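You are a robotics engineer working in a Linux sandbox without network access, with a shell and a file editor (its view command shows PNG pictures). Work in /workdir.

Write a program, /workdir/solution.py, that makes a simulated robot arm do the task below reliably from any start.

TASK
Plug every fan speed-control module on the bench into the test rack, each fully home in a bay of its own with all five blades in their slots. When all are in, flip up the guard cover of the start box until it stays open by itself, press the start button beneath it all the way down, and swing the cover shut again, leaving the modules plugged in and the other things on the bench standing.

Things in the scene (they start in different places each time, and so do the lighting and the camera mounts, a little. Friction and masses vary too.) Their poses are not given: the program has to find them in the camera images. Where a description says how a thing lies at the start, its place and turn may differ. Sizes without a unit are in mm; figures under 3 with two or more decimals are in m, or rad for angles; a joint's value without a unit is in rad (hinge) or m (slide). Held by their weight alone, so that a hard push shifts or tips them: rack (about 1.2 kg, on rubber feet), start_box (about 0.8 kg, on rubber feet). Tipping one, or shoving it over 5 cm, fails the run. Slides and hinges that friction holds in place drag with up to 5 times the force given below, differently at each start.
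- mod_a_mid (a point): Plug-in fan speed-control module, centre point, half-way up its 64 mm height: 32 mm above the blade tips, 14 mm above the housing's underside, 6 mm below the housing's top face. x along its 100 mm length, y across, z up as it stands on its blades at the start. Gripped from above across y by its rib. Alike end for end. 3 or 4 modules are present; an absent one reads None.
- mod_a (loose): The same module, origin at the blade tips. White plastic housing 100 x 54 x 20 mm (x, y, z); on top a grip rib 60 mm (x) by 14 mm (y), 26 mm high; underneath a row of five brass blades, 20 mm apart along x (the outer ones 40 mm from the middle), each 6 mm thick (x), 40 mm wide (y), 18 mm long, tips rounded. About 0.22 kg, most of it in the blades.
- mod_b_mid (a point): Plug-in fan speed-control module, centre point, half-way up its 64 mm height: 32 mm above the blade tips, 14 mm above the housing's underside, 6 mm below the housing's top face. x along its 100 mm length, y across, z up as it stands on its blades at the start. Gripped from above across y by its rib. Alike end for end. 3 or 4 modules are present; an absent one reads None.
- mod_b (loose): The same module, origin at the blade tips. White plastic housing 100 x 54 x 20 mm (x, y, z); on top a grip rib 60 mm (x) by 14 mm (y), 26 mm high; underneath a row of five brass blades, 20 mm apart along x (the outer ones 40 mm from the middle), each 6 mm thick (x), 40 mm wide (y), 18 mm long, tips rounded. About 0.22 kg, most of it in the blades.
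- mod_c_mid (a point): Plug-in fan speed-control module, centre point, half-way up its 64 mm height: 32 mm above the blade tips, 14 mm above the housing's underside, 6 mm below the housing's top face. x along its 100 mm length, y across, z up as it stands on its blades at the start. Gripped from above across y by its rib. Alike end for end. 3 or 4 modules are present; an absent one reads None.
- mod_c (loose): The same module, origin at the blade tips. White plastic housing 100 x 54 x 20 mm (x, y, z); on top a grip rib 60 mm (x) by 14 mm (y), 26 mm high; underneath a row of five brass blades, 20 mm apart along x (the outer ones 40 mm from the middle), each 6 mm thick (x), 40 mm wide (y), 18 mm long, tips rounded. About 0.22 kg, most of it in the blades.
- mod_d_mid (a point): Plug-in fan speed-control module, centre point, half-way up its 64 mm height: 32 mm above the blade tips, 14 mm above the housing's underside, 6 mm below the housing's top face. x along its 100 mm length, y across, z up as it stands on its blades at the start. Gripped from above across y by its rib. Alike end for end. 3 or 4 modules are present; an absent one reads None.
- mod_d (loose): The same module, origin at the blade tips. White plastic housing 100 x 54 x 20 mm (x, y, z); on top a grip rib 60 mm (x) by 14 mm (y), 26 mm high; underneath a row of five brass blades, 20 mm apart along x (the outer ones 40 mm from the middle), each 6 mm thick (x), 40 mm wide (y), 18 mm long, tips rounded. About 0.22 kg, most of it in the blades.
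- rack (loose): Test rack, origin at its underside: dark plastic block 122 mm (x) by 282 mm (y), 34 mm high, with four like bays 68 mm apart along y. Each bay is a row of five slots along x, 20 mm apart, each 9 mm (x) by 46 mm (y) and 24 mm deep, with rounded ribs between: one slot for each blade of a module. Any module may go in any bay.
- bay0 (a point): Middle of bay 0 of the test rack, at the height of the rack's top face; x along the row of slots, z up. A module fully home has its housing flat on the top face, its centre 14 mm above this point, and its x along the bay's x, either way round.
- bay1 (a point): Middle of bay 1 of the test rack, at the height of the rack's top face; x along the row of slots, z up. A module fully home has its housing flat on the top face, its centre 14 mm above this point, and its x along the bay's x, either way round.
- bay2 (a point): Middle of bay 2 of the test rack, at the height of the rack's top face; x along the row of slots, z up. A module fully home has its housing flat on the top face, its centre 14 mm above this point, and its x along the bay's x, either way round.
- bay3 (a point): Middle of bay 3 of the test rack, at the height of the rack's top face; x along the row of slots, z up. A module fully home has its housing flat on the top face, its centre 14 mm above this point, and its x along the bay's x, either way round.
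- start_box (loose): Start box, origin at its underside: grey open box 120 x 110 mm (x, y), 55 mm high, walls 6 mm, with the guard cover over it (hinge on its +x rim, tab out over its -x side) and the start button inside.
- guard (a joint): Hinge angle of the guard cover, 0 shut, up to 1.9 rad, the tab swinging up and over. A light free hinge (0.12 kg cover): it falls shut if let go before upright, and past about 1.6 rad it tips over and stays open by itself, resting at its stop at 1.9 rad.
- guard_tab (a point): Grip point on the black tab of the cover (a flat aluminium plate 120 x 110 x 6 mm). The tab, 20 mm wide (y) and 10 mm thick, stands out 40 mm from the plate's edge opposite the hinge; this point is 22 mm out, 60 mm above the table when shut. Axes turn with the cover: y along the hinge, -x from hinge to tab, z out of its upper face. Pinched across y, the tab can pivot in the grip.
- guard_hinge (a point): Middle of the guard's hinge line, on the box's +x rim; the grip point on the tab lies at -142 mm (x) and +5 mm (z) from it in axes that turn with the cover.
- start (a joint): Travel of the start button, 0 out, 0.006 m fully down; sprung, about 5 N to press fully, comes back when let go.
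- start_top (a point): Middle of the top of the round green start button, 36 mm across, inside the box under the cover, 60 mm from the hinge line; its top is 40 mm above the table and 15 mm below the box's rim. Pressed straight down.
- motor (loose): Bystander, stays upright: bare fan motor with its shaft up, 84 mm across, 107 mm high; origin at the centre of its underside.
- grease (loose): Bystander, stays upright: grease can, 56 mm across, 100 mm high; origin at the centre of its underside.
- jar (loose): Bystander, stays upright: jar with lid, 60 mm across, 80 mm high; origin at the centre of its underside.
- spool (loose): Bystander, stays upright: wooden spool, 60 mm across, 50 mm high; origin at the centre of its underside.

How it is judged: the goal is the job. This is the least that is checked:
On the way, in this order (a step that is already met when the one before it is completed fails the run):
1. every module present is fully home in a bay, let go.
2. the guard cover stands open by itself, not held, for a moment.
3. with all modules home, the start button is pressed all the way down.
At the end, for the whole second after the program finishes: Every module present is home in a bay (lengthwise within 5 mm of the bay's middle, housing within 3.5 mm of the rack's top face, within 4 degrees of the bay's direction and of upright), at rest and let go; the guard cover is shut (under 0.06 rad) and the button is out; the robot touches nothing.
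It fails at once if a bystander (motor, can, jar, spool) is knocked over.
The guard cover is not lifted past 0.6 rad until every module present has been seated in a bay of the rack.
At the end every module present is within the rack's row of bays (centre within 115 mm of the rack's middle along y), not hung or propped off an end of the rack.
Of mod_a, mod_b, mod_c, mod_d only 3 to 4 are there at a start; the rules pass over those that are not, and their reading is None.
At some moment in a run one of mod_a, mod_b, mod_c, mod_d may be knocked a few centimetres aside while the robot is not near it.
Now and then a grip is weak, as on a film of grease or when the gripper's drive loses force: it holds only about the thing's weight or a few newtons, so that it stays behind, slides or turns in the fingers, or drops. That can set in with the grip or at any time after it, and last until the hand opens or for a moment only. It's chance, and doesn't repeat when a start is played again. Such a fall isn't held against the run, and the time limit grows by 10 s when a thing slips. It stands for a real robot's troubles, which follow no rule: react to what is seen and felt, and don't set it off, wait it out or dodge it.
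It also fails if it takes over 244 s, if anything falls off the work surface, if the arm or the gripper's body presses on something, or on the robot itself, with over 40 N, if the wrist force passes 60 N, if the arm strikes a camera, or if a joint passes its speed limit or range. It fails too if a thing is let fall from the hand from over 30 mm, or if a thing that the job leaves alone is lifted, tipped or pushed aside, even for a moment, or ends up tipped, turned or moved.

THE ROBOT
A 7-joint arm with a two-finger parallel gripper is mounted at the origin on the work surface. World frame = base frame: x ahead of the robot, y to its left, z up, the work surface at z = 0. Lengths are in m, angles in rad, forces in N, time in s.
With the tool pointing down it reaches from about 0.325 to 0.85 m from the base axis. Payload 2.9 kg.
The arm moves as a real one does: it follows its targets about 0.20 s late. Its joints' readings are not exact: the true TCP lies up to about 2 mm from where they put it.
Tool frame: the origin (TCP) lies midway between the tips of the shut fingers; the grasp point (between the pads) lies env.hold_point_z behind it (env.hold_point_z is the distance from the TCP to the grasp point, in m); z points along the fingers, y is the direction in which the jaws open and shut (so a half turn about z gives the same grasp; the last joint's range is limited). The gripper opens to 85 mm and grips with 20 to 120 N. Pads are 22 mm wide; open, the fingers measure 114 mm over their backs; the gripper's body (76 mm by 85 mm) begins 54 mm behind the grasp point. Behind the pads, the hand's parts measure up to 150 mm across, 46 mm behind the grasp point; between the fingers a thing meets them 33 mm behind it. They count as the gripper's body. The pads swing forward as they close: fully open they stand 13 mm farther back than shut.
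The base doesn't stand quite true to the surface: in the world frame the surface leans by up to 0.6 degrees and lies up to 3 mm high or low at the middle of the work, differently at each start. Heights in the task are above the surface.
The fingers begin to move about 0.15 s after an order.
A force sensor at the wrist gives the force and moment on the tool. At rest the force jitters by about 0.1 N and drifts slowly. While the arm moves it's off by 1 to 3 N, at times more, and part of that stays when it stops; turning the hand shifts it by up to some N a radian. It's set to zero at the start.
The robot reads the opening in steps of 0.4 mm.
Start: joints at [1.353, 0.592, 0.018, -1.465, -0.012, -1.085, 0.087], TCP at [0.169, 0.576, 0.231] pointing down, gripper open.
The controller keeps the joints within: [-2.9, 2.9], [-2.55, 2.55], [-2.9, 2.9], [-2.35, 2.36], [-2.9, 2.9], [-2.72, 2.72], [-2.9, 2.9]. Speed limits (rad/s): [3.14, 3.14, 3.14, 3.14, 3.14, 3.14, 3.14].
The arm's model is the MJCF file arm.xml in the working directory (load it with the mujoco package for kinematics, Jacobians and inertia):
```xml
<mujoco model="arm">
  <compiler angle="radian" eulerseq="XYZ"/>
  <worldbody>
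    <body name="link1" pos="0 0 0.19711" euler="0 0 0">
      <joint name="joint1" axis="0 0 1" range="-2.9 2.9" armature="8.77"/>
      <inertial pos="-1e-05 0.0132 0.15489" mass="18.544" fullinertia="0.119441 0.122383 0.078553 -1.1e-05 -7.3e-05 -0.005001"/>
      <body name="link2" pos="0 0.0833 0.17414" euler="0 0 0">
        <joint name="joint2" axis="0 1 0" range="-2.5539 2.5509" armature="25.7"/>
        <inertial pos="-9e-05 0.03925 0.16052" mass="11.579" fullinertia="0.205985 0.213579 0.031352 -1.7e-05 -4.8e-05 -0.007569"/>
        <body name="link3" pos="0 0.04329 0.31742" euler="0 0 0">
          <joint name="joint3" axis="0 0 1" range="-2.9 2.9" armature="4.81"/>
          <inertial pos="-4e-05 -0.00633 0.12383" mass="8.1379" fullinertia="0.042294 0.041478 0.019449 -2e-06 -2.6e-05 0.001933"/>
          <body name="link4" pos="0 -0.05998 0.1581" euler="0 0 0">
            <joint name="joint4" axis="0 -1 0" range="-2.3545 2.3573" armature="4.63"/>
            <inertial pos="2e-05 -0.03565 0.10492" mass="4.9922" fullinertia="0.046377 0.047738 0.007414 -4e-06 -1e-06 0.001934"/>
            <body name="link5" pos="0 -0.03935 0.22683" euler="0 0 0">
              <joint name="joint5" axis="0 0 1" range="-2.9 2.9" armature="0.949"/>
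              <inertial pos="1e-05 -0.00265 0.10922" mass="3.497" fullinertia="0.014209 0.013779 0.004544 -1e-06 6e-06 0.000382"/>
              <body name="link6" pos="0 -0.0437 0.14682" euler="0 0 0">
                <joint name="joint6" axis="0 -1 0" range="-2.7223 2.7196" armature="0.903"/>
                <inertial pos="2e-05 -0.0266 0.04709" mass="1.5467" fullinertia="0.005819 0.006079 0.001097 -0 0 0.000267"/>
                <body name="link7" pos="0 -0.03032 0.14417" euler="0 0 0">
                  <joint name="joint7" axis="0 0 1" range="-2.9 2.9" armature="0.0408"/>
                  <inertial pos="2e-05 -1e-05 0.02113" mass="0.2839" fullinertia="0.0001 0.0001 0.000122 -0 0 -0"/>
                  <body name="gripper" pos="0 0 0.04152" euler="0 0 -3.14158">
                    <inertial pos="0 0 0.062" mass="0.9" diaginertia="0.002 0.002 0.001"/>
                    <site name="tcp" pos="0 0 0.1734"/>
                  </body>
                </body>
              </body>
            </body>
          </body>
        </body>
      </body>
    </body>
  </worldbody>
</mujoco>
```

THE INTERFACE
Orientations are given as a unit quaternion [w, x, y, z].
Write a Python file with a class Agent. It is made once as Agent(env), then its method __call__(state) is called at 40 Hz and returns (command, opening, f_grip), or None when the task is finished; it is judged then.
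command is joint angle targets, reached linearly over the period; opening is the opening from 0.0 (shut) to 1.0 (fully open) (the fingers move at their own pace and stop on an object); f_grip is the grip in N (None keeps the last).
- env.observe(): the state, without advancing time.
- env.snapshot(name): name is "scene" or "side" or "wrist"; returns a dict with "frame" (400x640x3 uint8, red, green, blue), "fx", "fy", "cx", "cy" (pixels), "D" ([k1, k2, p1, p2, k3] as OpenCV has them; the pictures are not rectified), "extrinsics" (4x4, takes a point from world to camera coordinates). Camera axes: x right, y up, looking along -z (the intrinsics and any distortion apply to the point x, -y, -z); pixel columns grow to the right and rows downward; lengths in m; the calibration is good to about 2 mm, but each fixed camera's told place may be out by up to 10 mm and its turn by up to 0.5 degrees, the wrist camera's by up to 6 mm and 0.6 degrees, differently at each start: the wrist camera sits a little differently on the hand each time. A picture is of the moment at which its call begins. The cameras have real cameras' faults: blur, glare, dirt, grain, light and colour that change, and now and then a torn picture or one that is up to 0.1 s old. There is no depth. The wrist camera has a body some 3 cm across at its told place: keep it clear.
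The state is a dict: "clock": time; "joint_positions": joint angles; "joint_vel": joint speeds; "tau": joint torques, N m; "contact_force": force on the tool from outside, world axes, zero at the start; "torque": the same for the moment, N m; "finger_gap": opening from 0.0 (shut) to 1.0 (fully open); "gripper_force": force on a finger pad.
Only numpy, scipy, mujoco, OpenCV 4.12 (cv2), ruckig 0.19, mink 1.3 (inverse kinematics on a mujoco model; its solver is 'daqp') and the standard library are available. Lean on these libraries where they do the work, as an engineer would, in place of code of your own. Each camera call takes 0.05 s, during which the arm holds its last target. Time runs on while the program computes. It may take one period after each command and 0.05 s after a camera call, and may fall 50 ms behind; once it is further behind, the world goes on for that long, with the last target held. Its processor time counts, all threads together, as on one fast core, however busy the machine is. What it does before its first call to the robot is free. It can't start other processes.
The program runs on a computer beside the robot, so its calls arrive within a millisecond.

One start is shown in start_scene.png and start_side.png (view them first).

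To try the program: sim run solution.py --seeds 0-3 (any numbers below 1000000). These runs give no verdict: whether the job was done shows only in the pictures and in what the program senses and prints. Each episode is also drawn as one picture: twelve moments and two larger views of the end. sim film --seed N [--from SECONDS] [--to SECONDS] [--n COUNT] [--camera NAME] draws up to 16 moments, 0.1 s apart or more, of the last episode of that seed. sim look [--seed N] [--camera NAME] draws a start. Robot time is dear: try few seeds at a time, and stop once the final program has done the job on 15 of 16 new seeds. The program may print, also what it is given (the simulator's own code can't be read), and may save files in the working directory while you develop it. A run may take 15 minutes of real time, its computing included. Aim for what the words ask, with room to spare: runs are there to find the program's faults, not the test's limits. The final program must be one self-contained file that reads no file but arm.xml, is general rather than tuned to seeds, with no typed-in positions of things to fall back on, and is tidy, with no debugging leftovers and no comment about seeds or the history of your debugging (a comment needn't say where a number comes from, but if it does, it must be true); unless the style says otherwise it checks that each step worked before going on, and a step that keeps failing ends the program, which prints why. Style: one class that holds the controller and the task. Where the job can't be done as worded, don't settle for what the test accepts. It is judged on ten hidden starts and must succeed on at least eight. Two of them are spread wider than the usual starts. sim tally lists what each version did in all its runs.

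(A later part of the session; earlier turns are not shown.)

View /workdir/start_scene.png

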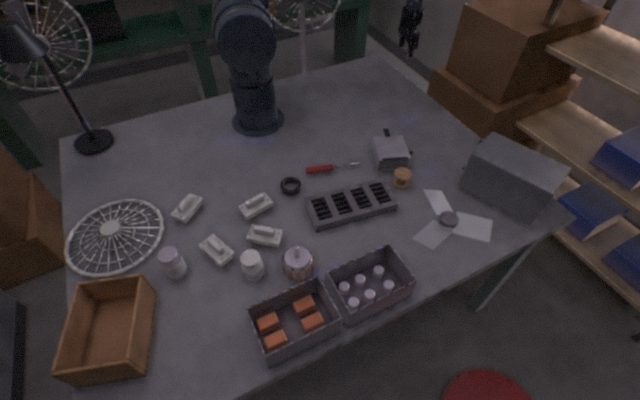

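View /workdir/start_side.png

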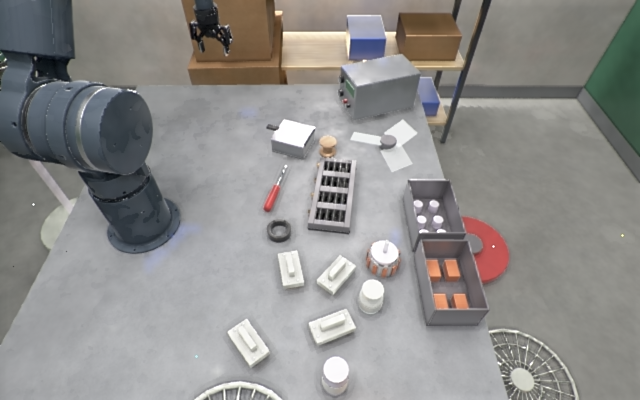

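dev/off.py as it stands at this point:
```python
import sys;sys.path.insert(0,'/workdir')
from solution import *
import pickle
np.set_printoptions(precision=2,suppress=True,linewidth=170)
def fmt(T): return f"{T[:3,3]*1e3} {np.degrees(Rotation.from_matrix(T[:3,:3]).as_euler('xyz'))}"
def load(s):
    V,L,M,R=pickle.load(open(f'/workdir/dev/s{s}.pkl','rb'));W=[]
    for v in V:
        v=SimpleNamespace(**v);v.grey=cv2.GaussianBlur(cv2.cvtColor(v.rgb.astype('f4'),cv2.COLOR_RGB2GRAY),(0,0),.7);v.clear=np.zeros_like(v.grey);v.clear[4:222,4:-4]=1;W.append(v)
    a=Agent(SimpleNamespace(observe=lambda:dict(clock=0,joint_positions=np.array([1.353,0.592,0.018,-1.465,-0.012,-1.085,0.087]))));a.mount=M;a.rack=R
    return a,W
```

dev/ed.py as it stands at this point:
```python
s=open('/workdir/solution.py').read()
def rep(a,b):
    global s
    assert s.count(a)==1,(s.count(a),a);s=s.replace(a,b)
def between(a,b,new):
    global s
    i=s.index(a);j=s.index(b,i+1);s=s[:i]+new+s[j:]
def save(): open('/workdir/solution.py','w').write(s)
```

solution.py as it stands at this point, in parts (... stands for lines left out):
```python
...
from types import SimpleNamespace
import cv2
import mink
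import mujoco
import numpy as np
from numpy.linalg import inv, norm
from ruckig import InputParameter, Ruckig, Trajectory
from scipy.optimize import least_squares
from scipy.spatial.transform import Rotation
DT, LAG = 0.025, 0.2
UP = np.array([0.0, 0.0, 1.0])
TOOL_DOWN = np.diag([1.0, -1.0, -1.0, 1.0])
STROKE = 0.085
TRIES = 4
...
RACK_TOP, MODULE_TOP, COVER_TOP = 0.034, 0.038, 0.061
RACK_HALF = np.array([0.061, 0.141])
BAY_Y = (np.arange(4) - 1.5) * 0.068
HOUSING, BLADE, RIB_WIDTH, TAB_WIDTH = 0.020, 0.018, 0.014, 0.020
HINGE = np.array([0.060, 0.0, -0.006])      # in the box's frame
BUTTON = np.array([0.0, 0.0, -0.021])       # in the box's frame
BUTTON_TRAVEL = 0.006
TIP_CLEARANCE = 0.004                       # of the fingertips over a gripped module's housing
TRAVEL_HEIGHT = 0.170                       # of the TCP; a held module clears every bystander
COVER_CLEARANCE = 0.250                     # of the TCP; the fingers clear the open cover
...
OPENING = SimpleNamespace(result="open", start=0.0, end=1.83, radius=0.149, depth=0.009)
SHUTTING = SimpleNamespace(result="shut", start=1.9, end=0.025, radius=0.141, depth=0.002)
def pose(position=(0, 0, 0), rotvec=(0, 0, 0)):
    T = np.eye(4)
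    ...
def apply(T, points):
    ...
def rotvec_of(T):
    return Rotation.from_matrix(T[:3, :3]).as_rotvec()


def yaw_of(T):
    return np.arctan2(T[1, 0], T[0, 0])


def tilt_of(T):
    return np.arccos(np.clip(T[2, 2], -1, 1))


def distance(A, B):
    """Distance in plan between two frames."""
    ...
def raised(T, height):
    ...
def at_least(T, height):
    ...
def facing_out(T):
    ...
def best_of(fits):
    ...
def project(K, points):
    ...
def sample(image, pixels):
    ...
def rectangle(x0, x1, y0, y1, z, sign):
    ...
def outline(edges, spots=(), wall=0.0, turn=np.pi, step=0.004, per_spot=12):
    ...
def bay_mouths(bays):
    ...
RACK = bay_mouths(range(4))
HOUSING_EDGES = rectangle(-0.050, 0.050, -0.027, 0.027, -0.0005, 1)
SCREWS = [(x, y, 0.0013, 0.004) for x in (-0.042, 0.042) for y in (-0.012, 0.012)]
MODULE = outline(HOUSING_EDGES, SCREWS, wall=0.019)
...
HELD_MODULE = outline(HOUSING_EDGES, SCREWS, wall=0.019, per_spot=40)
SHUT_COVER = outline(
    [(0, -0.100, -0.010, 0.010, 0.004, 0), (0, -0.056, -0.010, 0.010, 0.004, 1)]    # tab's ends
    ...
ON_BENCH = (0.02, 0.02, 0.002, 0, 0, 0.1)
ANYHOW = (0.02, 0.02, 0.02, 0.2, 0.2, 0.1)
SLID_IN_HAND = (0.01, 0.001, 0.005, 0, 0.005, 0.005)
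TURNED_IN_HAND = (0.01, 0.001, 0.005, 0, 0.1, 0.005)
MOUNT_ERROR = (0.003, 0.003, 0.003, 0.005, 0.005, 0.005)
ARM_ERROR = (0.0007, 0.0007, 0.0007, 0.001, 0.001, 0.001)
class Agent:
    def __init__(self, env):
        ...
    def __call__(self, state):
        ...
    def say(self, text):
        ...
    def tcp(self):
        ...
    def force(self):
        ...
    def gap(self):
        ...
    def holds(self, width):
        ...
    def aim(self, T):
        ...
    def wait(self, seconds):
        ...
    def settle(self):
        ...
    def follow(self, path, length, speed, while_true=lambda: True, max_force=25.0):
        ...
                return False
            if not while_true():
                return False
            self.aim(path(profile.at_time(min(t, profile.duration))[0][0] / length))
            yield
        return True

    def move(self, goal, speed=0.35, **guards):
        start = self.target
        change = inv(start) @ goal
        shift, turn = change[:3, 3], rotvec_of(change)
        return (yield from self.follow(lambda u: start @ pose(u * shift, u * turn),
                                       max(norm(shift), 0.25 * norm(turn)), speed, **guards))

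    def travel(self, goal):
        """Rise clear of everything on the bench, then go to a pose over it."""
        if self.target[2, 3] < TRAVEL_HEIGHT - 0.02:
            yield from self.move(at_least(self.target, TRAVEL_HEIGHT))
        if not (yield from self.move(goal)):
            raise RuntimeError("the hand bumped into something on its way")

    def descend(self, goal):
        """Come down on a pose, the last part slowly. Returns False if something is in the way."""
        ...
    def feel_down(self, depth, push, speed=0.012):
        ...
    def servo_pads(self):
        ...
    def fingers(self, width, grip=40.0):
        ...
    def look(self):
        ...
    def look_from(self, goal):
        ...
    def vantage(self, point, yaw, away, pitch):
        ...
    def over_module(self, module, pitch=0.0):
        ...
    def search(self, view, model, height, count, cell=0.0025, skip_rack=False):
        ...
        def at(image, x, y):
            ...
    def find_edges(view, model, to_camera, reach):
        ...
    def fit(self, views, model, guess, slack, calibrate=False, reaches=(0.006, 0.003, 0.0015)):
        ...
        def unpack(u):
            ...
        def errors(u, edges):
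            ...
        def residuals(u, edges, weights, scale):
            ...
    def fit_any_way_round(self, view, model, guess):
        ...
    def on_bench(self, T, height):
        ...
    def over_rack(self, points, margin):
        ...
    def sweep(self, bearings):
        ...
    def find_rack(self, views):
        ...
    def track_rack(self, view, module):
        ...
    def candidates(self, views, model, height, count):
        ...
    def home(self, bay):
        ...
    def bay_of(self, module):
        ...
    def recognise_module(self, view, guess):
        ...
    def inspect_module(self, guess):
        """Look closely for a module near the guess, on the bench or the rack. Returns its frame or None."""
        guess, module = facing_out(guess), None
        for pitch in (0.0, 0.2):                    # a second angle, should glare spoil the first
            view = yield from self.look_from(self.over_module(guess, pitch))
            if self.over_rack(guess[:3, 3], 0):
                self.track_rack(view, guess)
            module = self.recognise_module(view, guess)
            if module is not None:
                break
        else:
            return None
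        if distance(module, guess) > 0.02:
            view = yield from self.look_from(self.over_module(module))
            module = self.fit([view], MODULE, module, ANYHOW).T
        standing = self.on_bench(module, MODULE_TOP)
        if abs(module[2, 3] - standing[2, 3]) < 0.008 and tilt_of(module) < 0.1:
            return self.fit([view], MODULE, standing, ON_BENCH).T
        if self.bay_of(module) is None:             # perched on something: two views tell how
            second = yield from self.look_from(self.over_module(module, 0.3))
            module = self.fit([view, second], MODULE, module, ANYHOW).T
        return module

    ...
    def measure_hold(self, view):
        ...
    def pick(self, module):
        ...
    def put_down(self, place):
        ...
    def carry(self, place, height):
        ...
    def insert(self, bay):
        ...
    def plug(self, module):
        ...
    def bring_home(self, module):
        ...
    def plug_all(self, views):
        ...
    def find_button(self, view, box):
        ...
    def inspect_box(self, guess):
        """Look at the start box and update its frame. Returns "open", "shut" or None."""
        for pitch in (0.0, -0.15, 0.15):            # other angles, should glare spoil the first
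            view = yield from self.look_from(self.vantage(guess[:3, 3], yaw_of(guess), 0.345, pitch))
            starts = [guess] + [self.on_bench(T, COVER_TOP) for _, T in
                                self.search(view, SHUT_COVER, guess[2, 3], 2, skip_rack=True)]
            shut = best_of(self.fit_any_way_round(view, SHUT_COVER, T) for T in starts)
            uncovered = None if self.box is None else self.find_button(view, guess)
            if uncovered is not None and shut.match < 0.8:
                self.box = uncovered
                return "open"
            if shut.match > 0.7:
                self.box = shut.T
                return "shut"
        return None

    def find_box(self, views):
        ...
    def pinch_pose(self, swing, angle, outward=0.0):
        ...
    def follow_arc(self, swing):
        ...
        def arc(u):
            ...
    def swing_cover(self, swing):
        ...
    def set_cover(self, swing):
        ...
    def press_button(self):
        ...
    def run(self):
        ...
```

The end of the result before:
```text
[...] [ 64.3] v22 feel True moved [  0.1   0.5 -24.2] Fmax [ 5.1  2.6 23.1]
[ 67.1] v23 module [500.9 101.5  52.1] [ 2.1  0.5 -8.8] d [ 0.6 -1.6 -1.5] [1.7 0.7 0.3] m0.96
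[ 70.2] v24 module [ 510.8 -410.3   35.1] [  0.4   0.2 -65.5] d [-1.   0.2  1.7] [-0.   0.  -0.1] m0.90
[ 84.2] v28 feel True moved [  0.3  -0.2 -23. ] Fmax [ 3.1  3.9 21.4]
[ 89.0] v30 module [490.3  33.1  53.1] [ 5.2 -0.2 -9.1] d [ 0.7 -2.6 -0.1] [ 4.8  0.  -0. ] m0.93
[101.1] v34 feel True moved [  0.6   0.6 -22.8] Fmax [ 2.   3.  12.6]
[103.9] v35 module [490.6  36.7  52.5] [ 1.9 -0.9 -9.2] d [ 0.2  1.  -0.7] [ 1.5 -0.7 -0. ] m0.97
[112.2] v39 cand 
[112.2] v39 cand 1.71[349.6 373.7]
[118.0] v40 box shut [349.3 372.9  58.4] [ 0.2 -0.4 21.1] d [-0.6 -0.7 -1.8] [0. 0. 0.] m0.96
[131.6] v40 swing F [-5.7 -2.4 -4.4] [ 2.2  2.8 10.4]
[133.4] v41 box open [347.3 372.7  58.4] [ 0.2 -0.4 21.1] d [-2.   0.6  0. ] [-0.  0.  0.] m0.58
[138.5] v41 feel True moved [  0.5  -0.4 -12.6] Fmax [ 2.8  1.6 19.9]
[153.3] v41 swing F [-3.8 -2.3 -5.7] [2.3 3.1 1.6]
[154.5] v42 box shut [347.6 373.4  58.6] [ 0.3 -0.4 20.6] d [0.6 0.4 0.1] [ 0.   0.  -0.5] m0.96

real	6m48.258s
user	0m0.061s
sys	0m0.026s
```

```bash
cd /workdir; cat > dev/t8.py <<'E'
from off import *
out=[]
for s,I,b in ((32,(29,30,35),1),(31,(29,30),1),(12,(15,),3)):
  a,V=load(s)
  for i in I:
    v=V[i];E=a.home(b)
    for sl in ((.005,.005,.01,0,0,.03),(.02,.02,.02,.03,.05,.1),ANYHOW):
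        r=a.fit([v],MODULE,E,sl);print(s,i,fmt(inv(E)@r.T),'%.2f'%r.match)
    e=a.find_edges(v,MODULE,r.to_cameras[0],.0015)
    im=cv2.resize(v.rgb[...,::-1],None,fx=3,fy=3)
    for p in project(v.K,apply(r.to_cameras[0],e.points)): cv2.circle(im,tuple(int(k) for k in (p+.5)*3),1,(0,0,255),-1)
    out.append(im[60:700,630:1230])
cv2.imwrite('/workdir/dev/z.png',np.vstack([np.hstack(out[:3]),np.hstack(out[3:])]))
E
python dev/t8.py
```

View /workdir/dev/z.png

```text
32 29 [ 0.22 -2.57 -0.66] [0.   0.   0.09] 0.92
32 29 [ 0.24 -2.6  -0.64] [0.6  0.   0.09] 0.93
32 29 [ 0.26 -2.76 -0.4 ] [ 4.73 -0.11  0.06] 0.96
32 30 [-0.07 -2.71 -0.67] [ 0.    0.   -0.05] 0.90
32 30 [-0.09 -2.72 -0.89] [ 0.14  0.25 -0.06] 0.91
32 30 [-0.12 -2.73 -1.01] [ 0.31  0.32 -0.07] 0.92
32 35 [-0.01  0.78 -0.72] [ 0.    0.   -0.07] 0.96
32 35 [-0.06  0.77 -0.73] [ 0.5  -0.39 -0.07] 0.96
32 35 [-0.1   0.74 -0.75] [ 1.54 -0.69 -0.08] 0.97
31 29 [ 0.1   0.19 -1.49] [0.   0.   0.13] 0.94
31 29 [ 0.12  0.16 -1.57] [0.56 0.15 0.13] 0.94
31 29 [ 0.1   0.07 -1.54] [ 2.6  -0.01  0.12] 0.96
31 30 [-0.71  0.19 -1.98] [0.   0.   0.07] 0.97
31 30 [-0.71  0.17 -2.38] [0.34 0.52 0.04] 0.97
31 30 [-0.74  0.15 -2.47] [0.71 0.61 0.04] 0.97
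12 15 [ 0.51 -1.71  9.16] [-0.    0.    0.09] 0.53
12 15 [ 0.63 -1.72  9.05] [0.21 1.35 0.08] 0.52
12 15 [-1.36 -0.64 10.98] [16.7  -8.23 -3.85] 0.31
```

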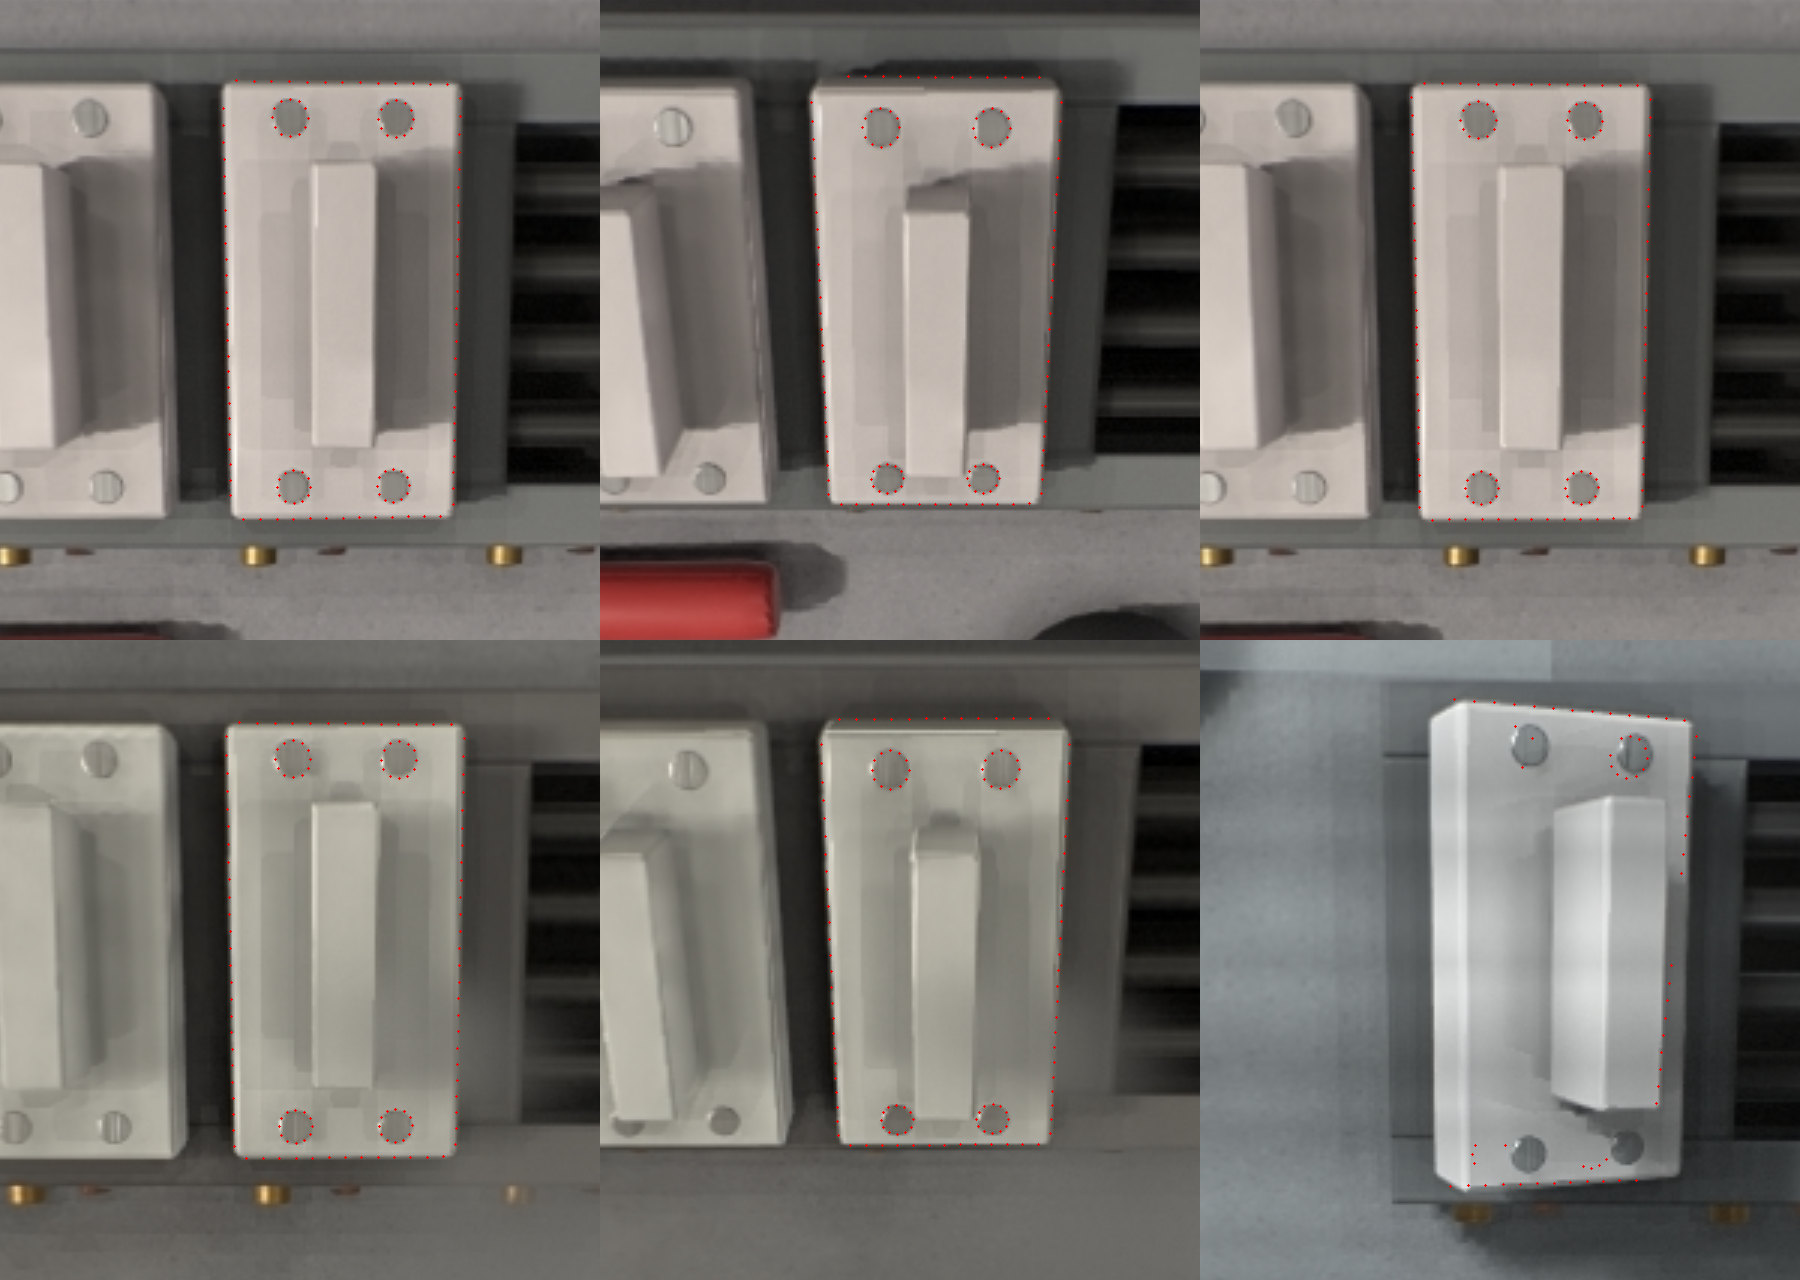

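```bash
cd /workdir/dev; python - <<'E'
from ed import *
between('        standing = self','    # -----','''        for height in (MODULE_TOP, RACK_TOP + HOUSING):
            level = self.on_bench(module, height)
            if abs(module[2, 3] - level[2, 3]) < 0.008 and tilt_of(module) < 0.15:
                return self.fit([view], MODULE, level, ON_BENCH).T
        second = yield from self.look_from(self.over_module(module, 0.3))
        return self.fit([view, second], MODULE, module, ANYHOW).T       # perched: two views tell how

''')
rep('shut.match < 0.8:','shut.match < 0.88:')
save()
E
cd ..; sed -n '/def track_rack/,$p' solution.py; python -c "import solution"
```

```text
    def track_rack(self, view, module):
        """Update the rack's frame from the free bays that the module does not hide."""
        bays = [bay for bay in self.free_bays if distance(self.home(bay), module) > 0.06]
        if bays:
            result = self.fit([view], bay_mouths(bays), self.rack, (0.005, 0.005, 0, 0, 0, 0.02))
            if result.match > 0.8:
                self.rack = result.T

    def candidates(self, views, model, height, count):
        """Places on the bench that are worth a close look, the likeliest first."""
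        found, level = [], self.rack[2, 3] - RACK_TOP + height
        for view in views:
            for score, T in self.search(view, model, level, count, skip_rack=True):
                if score > 0.15:
                    result = self.fit_any_way_round(view, model, self.on_bench(T, height))
                    found.append(SimpleNamespace(T=result.T, merit=score + result.match))
        kept = []
        for one in sorted(found, key=lambda one: -one.merit):
            if one.merit > 0.9 and all(distance(one.T, other.T) > 0.05 for other in kept):
                kept.append(one)
        return kept

    def home(self, bay):
        return self.rack @ pose((0, BAY_Y[bay], HOUSING))

    def bay_of(self, module):
        """The bay in which a module with this frame is fully home, or None."""
        for bay in range(4):
            error = inv(self.home(bay)) @ module
            if (np.all(abs(error[:2, 3]) < (0.004, 0.007)) and -0.007 < error[2, 3] < 0.003
                    and max(tilt_of(error), abs(error[1, 0])) < 0.065):
                return bay
        return None

    def recognise_module(self, view, guess):
        """Frame of the module nearest the guess, other than those plugged in before, or None."""
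        heights, starts = [MODULE_TOP], [guess]
        if self.over_rack(guess[:3, 3], 0.08):
            heights += [RACK_TOP + HOUSING, RACK_TOP + MODULE_TOP]
        for height in heights:
            found = self.search(view, MODULE, self.on_bench(guess, height)[2, 3], 5)
            starts += [self.on_bench(T, height) for score, T in found if score > 0.2]
        taken = [self.home(bay) for bay in range(4) if bay not in self.free_bays]
        fits = [self.fit([view], MODULE, T, ANYHOW, reaches=(0.008, 0.005, 0.003, 0.0015))
                for T in starts if all(distance(T, other) > 0.03 for other in taken)]
        best = max((result for result in fits if result.match > 0.62), default=None,
                   key=lambda result: result.match - 5 * distance(result.T, guess))
        return None if best is None else facing_out(best.T)

    def inspect_module(self, guess):
        """Look closely for a module near the guess, on the bench or the rack. Returns its frame or None."""
        guess, module = facing_out(guess), None
        for pitch in (0.0, 0.2):                    # a second angle, should glare spoil the first
            view = yield from self.look_from(self.over_module(guess, pitch))
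            if self.over_rack(guess[:3, 3], 0):
                self.track_rack(view, guess)
            module = self.recognise_module(view, guess)
            if module is not None:
                break
        else:
            return None
        if distance(module, guess) > 0.02:
            view = yield from self.look_from(self.over_module(module))
            module = self.fit([view], MODULE, module, ANYHOW).T
        for height in (MODULE_TOP, RACK_TOP + HOUSING):
            level = self.on_bench(module, height)
            if abs(module[2, 3] - level[2, 3]) < 0.008 and tilt_of(module) < 0.15:
                return self.fit([view], MODULE, level, ON_BENCH).T
        second = yield from self.look_from(self.over_module(module, 0.3))
        return self.fit([view, second], MODULE, module, ANYHOW).T       # perched: two views tell how

    # ------------------------------------------------------------------ the modules

    def measure_hold(self, view):
        """Measure how the module sits in the fingers. Returns how far it has moved; inf if it is gone."""
        if not self.holds(RIB_WIDTH):
            return np.inf
        expected = view.tcp @ self.held
        best = self.fit([view], HELD_MODULE, expected, SLID_IN_HAND)
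        if best.match < 0.75:
            starts = [expected @ pose(-UP * sunk, (0, pitch, 0))
                      for sunk in (0, 0.008, 0.016) for pitch in (-0.2, 0, 0.2)]
            turned = best_of(self.fit([view], HELD_MODULE, T, TURNED_IN_HAND) for T in starts)
            if turned.match > best.match + 0.2:
                best = turned
        if best.match < 0.4:
            return np.inf
        self.held = inv(view.tcp) @ best.T
        change = inv(expected) @ best.T
        return max(norm(change[:3, 3]), 0.05 * tilt_of(change))

    def pick(self, module):
        """Grip a module by its rib and lift it. If it slips on the way, put it down and return False."""
        grasp = module @ pose(UP * TIP_CLEARANCE) @ TOOL_DOWN
        self.opening = 0.04 / STROKE
        yield from self.travel(at_least(grasp, TRAVEL_HEIGHT))
        if not (yield from self.descend(grasp)):
            return False
        yield from self.fingers(0, 70.0)
        self.held = inv(grasp) @ module
        firm = self.measure_hold((yield from self.look())) < 0.008
        for lifted in (raised(grasp, 0.012), at_least(grasp, TRAVEL_HEIGHT)):
            if firm:
                yield from self.move(lifted, 0.15)
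                firm = self.measure_hold((yield from self.look())) < 0.003
        if not firm:
            yield from self.put_down(module)
        return firm

    def put_down(self, place):
        """Lower the module, if it is still held, to the place below, and let go."""
        if self.holds(RIB_WIDTH):
            goal = raised(place, 0.002) @ inv(self.held)
            if self.target[2, 3] > goal[2, 3] + 0.04:
                yield from self.descend(goal)
            else:
                yield from self.move(goal, 0.03, max_force=8)
                yield from self.settle()
        yield from self.fingers(0.04)

    def carry(self, place, height):
        """Bring the held module to a height over a place. Returns False if it is lost on the way."""
        goal = raised(place, height) @ inv(self.held)
        for waypoint, speed in ((at_least(self.target, TRAVEL_HEIGHT), 0.15),
                                (at_least(goal, TRAVEL_HEIGHT), 0.3), (goal, 0.2)):
            if not (yield from self.move(waypoint, speed, while_true=lambda: self.holds(RIB_WIDTH))):
                return False
            yield from self.wait(0.1)
        return True

    def insert(self, bay):
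        """Feel the held module into a bay, trying a little aside if the blades catch."""
        for aside in ((0, 0), (0.002, 0.002), (-0.002, -0.002)):
            view = yield from self.look()
            if np.isinf(self.measure_hold(view)) or tilt_of(TOOL_DOWN @ self.held) > 0.25:
                return False
            self.track_rack(view, self.home(bay))
            seat = self.home(bay) @ pose((*aside, 0)) @ inv(self.held)
            yield from self.move(raised(seat, BLADE + 0.005), 0.08, max_force=10)
            yield from self.settle()
            yield from self.feel_down(BLADE + 0.009, 7.0)
            if self.tcp()[2, 3] < seat[2, 3] + 0.005:
                return True
            self.say("the blades caught on the rack")
            yield from self.move(raised(seat, BLADE + 0.02), 0.05)
        return False

    def plug(self, module):
        """One attempt to plug a module into the next free bay. Returns where to look for it afterwards."""
        bay = self.free_bays[0]
        if not (yield from self.pick(module)):
            self.say("the grip did not hold the module")
            return module
        if (yield from self.carry(self.home(bay), BLADE + 0.025)) and (yield from self.insert(bay)):
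            yield from self.fingers(0.04)
            return self.home(bay)
        if self.holds(RIB_WIDTH):
            self.say("putting the module back to grip it afresh")
            if (yield from self.carry(module, 0.035)):
                yield from self.put_down(module)
                return module
            if self.holds(RIB_WIDTH):
                raise RuntimeError("the module bumped into something on its way back")
        self.say("the module slipped out of the fingers")
        self.opening = 0.04 / STROKE
        return self.on_bench(self.tcp() @ self.held, MODULE_TOP)

    def bring_home(self, module):
        """Plug a module in until it is seen home in a bay. Returns False if it is lost from sight."""
        attempts = 0
        while module is not None:
            bay = self.bay_of(module)
            if bay in self.free_bays:
                self.free_bays.remove(bay)
                self.say(f"module home in bay {bay}")
                return True
            if attempts == TRIES:
                raise RuntimeError("a module keeps failing to go in")
            attempts += 1
            module = yield from self.inspect_module((yield from self.plug(module)))
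        return False

    def plug_all(self, views):
        """Plug modules in until the rack is full or a fresh sweep of the bench shows none left."""
        required = 3
        for _ in range(TRIES):
            places = self.candidates(views, MODULE, MODULE_TOP, 6)
            counted = 4 - len(self.free_bays) + sum(place.merit > 1.4 for place in places)
            if places:                              # farthest bay first: no module is carried over another
                self.free_bays.sort(key=lambda bay: -distance(self.home(bay), places[0].T))
            any_loose = False
            for place in sorted(places, key=lambda place: distance(place.T, self.rack)):
                module = yield from self.inspect_module(place.T)
                any_loose |= module is not None or place.merit > 1.4
                if module is not None and not (yield from self.bring_home(module)):
                    required = max(required, counted)
                if not self.free_bays:
                    return
            if not any_loose:
                if 4 - len(self.free_bays) < required:
                    raise RuntimeError("a module is missing, or no longer stands on its blades")
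                return
            views = yield from self.sweep((-55, -35, -12, 15))
        raise RuntimeError("a module on the bench cannot be made out from close by")

    # ------------------------------------------------------------------ the start box

    def find_button(self, view, box):
        """The box's frame centred on the green button, or None if no button shows."""
        steps = np.arange(-50, 51) * 0.001
        X, Y = np.meshgrid(steps, steps)
        plane = np.c_[X.ravel(), Y.ravel(), np.zeros(X.size)]
        pixels = project(view.K, apply(inv(view.tcp @ self.mount) @ box, plane + BUTTON))
        red, green, blue = cv2.split(sample(view.rgb, pixels.reshape(*X.shape, 2)).astype(np.float32))
        greenness = cv2.blur((green - (red + blue) / 2) / (green + 20), (3, 3))
        greenness -= np.median(greenness)
        patches, _ = cv2.findContours(np.uint8(greenness > max(0.08, 0.5 * greenness.max())),
                                      cv2.RETR_EXTERNAL, cv2.CHAIN_APPROX_SIMPLE)
        patch = max(patches, key=cv2.contourArea, default=None)
        if patch is None or cv2.contourArea(patch) < 300:
            return None
        (x, y), radius = cv2.minEnclosingCircle(patch)
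        whole = abs(radius - 18) < 2.5
        return box @ pose((steps[0] + x / 1000, steps[0] + y / 1000, 0)) if whole else box

    def inspect_box(self, guess):
        """Look at the start box and update its frame. Returns "open", "shut" or None."""
        for pitch in (0.0, -0.15, 0.15):            # other angles, should glare spoil the first
            view = yield from self.look_from(self.vantage(guess[:3, 3], yaw_of(guess), 0.345, pitch))
            starts = [guess] + [self.on_bench(T, COVER_TOP) for _, T in
                                self.search(view, SHUT_COVER, guess[2, 3], 2, skip_rack=True)]
            shut = best_of(self.fit_any_way_round(view, SHUT_COVER, T) for T in starts)
            uncovered = None if self.box is None else self.find_button(view, guess)
            if uncovered is not None and shut.match < 0.88:
                self.box = uncovered
                return "open"
            if shut.match > 0.7:
                self.box = shut.T
                return "shut"
        return None

    def find_box(self, views):
        for _ in range(2):
            for place in self.candidates(views, SHUT_COVER, COVER_TOP, 3)[:2]:
                if (yield from self.inspect_box(place.T)):
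                    return
            views = yield from self.sweep((18, 32, 44, 58))
        raise RuntimeError("no start box in sight")

    def pinch_pose(self, swing, angle, outward=0.0):
        """The tool stays upright as the cover swings; the tab pivots between the pads."""
        tab = apply(pose(HINGE, (0, angle, 0)), np.array([-swing.radius - outward, 0, 0.005]))
        return self.box @ pose(tab - UP * swing.depth) @ TOOL_DOWN

    def follow_arc(self, swing):
        """Take the pinched tab round the hinge, giving way to any pull or push along the cover."""
        rest, outward = self.force(), 0.0

        def arc(u):
            nonlocal outward
            angle = swing.start + u * (swing.end - swing.start)
            push = (self.force() - rest) @ self.box[:3, :3] @ (-np.cos(angle), 0, np.sin(angle))
            give = np.clip(0.001 * (push - np.clip(push, -1.5, 3.0)), -0.004, 0.004)
            outward = np.clip(outward + give * DT, -0.008, 0.003)
            return self.pinch_pose(swing, angle, outward)

        return (yield from self.follow(arc, swing.radius * abs(swing.end - swing.start), 0.045,
                                       while_true=lambda: self.holds(TAB_WIDTH)))

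    def swing_cover(self, swing):
        """Pinch the tab, swing the cover from one angle to the other, let go and rise clear.

        The pinch is kept light: the friction of the tab pivoting in a full grip drags the box along.
        A run-up with open fingers gets the joints, which stick as they reverse, going the right way.
        """
        run_up = self.pinch_pose(swing, swing.start - 0.08 * np.sign(swing.end - swing.start))
        self.opening = 0.05 / STROKE
        yield from self.travel(at_least(run_up, COVER_CLEARANCE))
        if (yield from self.descend(run_up)):
            yield from self.move(self.pinch_pose(swing, swing.start), 0.03)
            yield from self.wait(0.3)
            yield from self.settle()
            yield from self.fingers(TAB_WIDTH - 0.0004, 20.0)
            self.pad_force = 6.0
            yield from self.wait(0.5)
            if not (yield from self.follow_arc(swing)):
                self.say("the swing of the cover was cut short")
            yield from self.settle()
            self.pad_force = None
            yield from self.fingers(0.05, 20.0)
        yield from self.move(at_least(self.target, COVER_CLEARANCE))

    def set_cover(self, swing):
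        for _ in range(TRIES):
            yield from self.swing_cover(swing)
            seen = yield from self.inspect_box(self.box)
            if seen is None:
                raise RuntimeError("the cover is seen neither shut nor open")
            if seen == swing.result:
                self.say(f"the cover is {swing.result}")
                return
        raise RuntimeError(f"the cover does not {swing.result}")

    def press_button(self):
        """Press with shut fingers, well past the spring's force, and check where they came to a stop."""
        top = self.box @ pose(BUTTON) @ TOOL_DOWN
        above = raised(top, self.target[2, 3] - top[2, 3])
        self.opening, self.grip = 0.0, 40.0
        yield from self.travel(above)
        for _ in range(TRIES):
            yield from self.move(raised(top, 0.03), 0.25, max_force=10)
            yield from self.move(raised(top, 0.009), 0.06, max_force=10)
            yield from self.settle()
            firm = yield from self.feel_down(0.024, 11.0, speed=0.008)
            sunk = top[2, 3] - self.tcp()[2, 3]
            yield from self.move(raised(top, 0.01), 0.04, max_force=50)
            yield from self.move(above)
            if firm and abs(sunk - BUTTON_TRAVEL) < 0.007:
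                self.say("start button pressed")
                return
        raise RuntimeError("the start button does not go down")

    def run(self):
        views = yield from self.sweep((50, 25, 0, -25, -48))
        yield from self.find_rack(views)
        yield from self.plug_all(views)
        yield from self.find_box(views)
        yield from self.set_cover(OPENING)
        yield from self.press_button()
        yield from self.set_cover(SHUTTING)
```

```bash
cd /workdir/dev; python - <<'E'
from ed import *
between('    def move(','    def travel','''    def move(self, goal, speed=0.35, **guards):
        """Go straight to a pose, turning the way that keeps the last joint within its range."""
        start = self.target
        shift, yaw = (goal - start)[:3, 3], heading_of(goal) - heading_of(start)
        attitude = pose(rotvec=rotvec_of(start))
        lean = rotvec_of(inv(pose(rotvec=UP * yaw) @ attitude) @ goal)
        return (yield from self.follow(
            lambda u: pose(start[:3, 3] + u * shift, u * yaw * UP) @ attitude @ pose(rotvec=u * lean),
            max(norm(shift), 0.25 * np.hypot(yaw, norm(lean))), speed, **guards))

''')
rep('def tilt_of','''def heading_of(T):
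    """Yaw, taken within half a turn of the direction away from the base."""
    bearing = np.arctan2(T[1, 3], T[0, 3])
    return bearing + (yaw_of(T) - bearing + np.pi) % (2 * np.pi) - np.pi


def tilt_of''')
rep('''    def plug_all(''','''    def review_rack(self):
        """See that the modules plugged in are still home. Returns False if one has gone astray."""
        view = yield from self.look_from(self.vantage(self.rack[:3, 3], yaw_of(self.rack), 0.36, 0))
        for bay in set(range(4)) - set(self.free_bays):
            result = self.fit([view], MODULE, self.home(bay), ON_BENCH)
            if result.match < 0.55 or self.bay_of(result.T) != bay:
                self.free_bays.insert(0, bay)
                if not (yield from self.bring_home((yield from self.inspect_module(self.home(bay))))):
                    return False
        return True

    def plug_all(''')
between('''                if not self.free_bays:
                    return
''','            views = yield from self.sweep((-55','''                if not self.free_bays:
                    break
            plugged = 4 - len(self.free_bays)
            if plugged == 4 or not any_loose:
                if plugged < min(required, 4):
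                    raise RuntimeError("a module is missing, or no longer stands on its blades")
                if (yield from self.review_rack()):
                    return
                required = plugged
''')
rep('guess, module = facing_out(guess), None','guess = facing_out(guess)')
save()
E
cd ..; time sim run solution.py --seeds 100-103
```

```text
seed 100: ran (168.12 s, 8.22 s of it while the program computed)
  peaks (forces smoothed over 0.04 s; joint_speed as a share of its limit): {'wrist_N': 17.3, 'joint_speed': 0.73}
  printed:
    [ 44.0 s] module home in bay 3
    [ 57.0 s] the grip did not hold the module
    [ 66.2 s] the grip did not hold the module
    [ 85.0 s] module home in bay 2
    [104.2 s] module home in bay 1
    [123.6 s] module home in bay 0
    [145.3 s] the cover is open
    [152.4 s] start button pressed
    [166.6 s] the cover is shut
seed 101: ran (153.06 s, 8.03 s of it while the program computed)
  peaks (forces smoothed over 0.04 s; joint_speed as a share of its limit): {'wrist_N': 19.24, 'joint_speed': 0.7}
  printed:
    [ 46.6 s] module home in bay 3
    [ 67.4 s] module home in bay 2
    [ 87.8 s] module home in bay 1
    [108.7 s] module home in bay 0
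    [130.0 s] the cover is open
    [137.1 s] start button pressed
    [151.5 s] the cover is shut
seed 102: ran (148.69 s, 8.74 s of it while the program computed)
  peaks (forces smoothed over 0.04 s; joint_speed as a share of its limit): {'wrist_N': 16.45, 'joint_speed': 0.73}
  printed:
    [ 45.6 s] module home in bay 3
    [ 65.3 s] module home in bay 2
    [ 74.7 s] the grip did not hold the module
    [ 93.7 s] module home in bay 1
    [125.9 s] the cover is open
    [132.7 s] start button pressed
    [147.2 s] the cover is shut
seed 103: ran (148.07 s, 7.32 s of it while the program computed)
  peaks (forces smoothed over 0.04 s; joint_speed as a share of its limit): {'wrist_N': 19.75, 'joint_speed': 0.73}
  printed:
    [ 43.6 s] module home in bay 3
    [ 63.1 s] module home in bay 2
    [ 82.9 s] module home in bay 1
    [104.0 s] module home in bay 0
    [125.2 s] the cover is open
    [132.4 s] start button pressed
    [146.5 s] the cover is shut
seed 100 drawn, picture: /workdir/pics/film_31_100.png
seed 101 drawn, picture: /workdir/pics/film_31_101.png
seed 102 drawn, picture: /workdir/pics/film_31_102.png
seed 103 drawn, picture: /workdir/pics/film_31_103.png
4 run

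real	7m36.823s
user	0m0.037s
sys	0m0.008s
```

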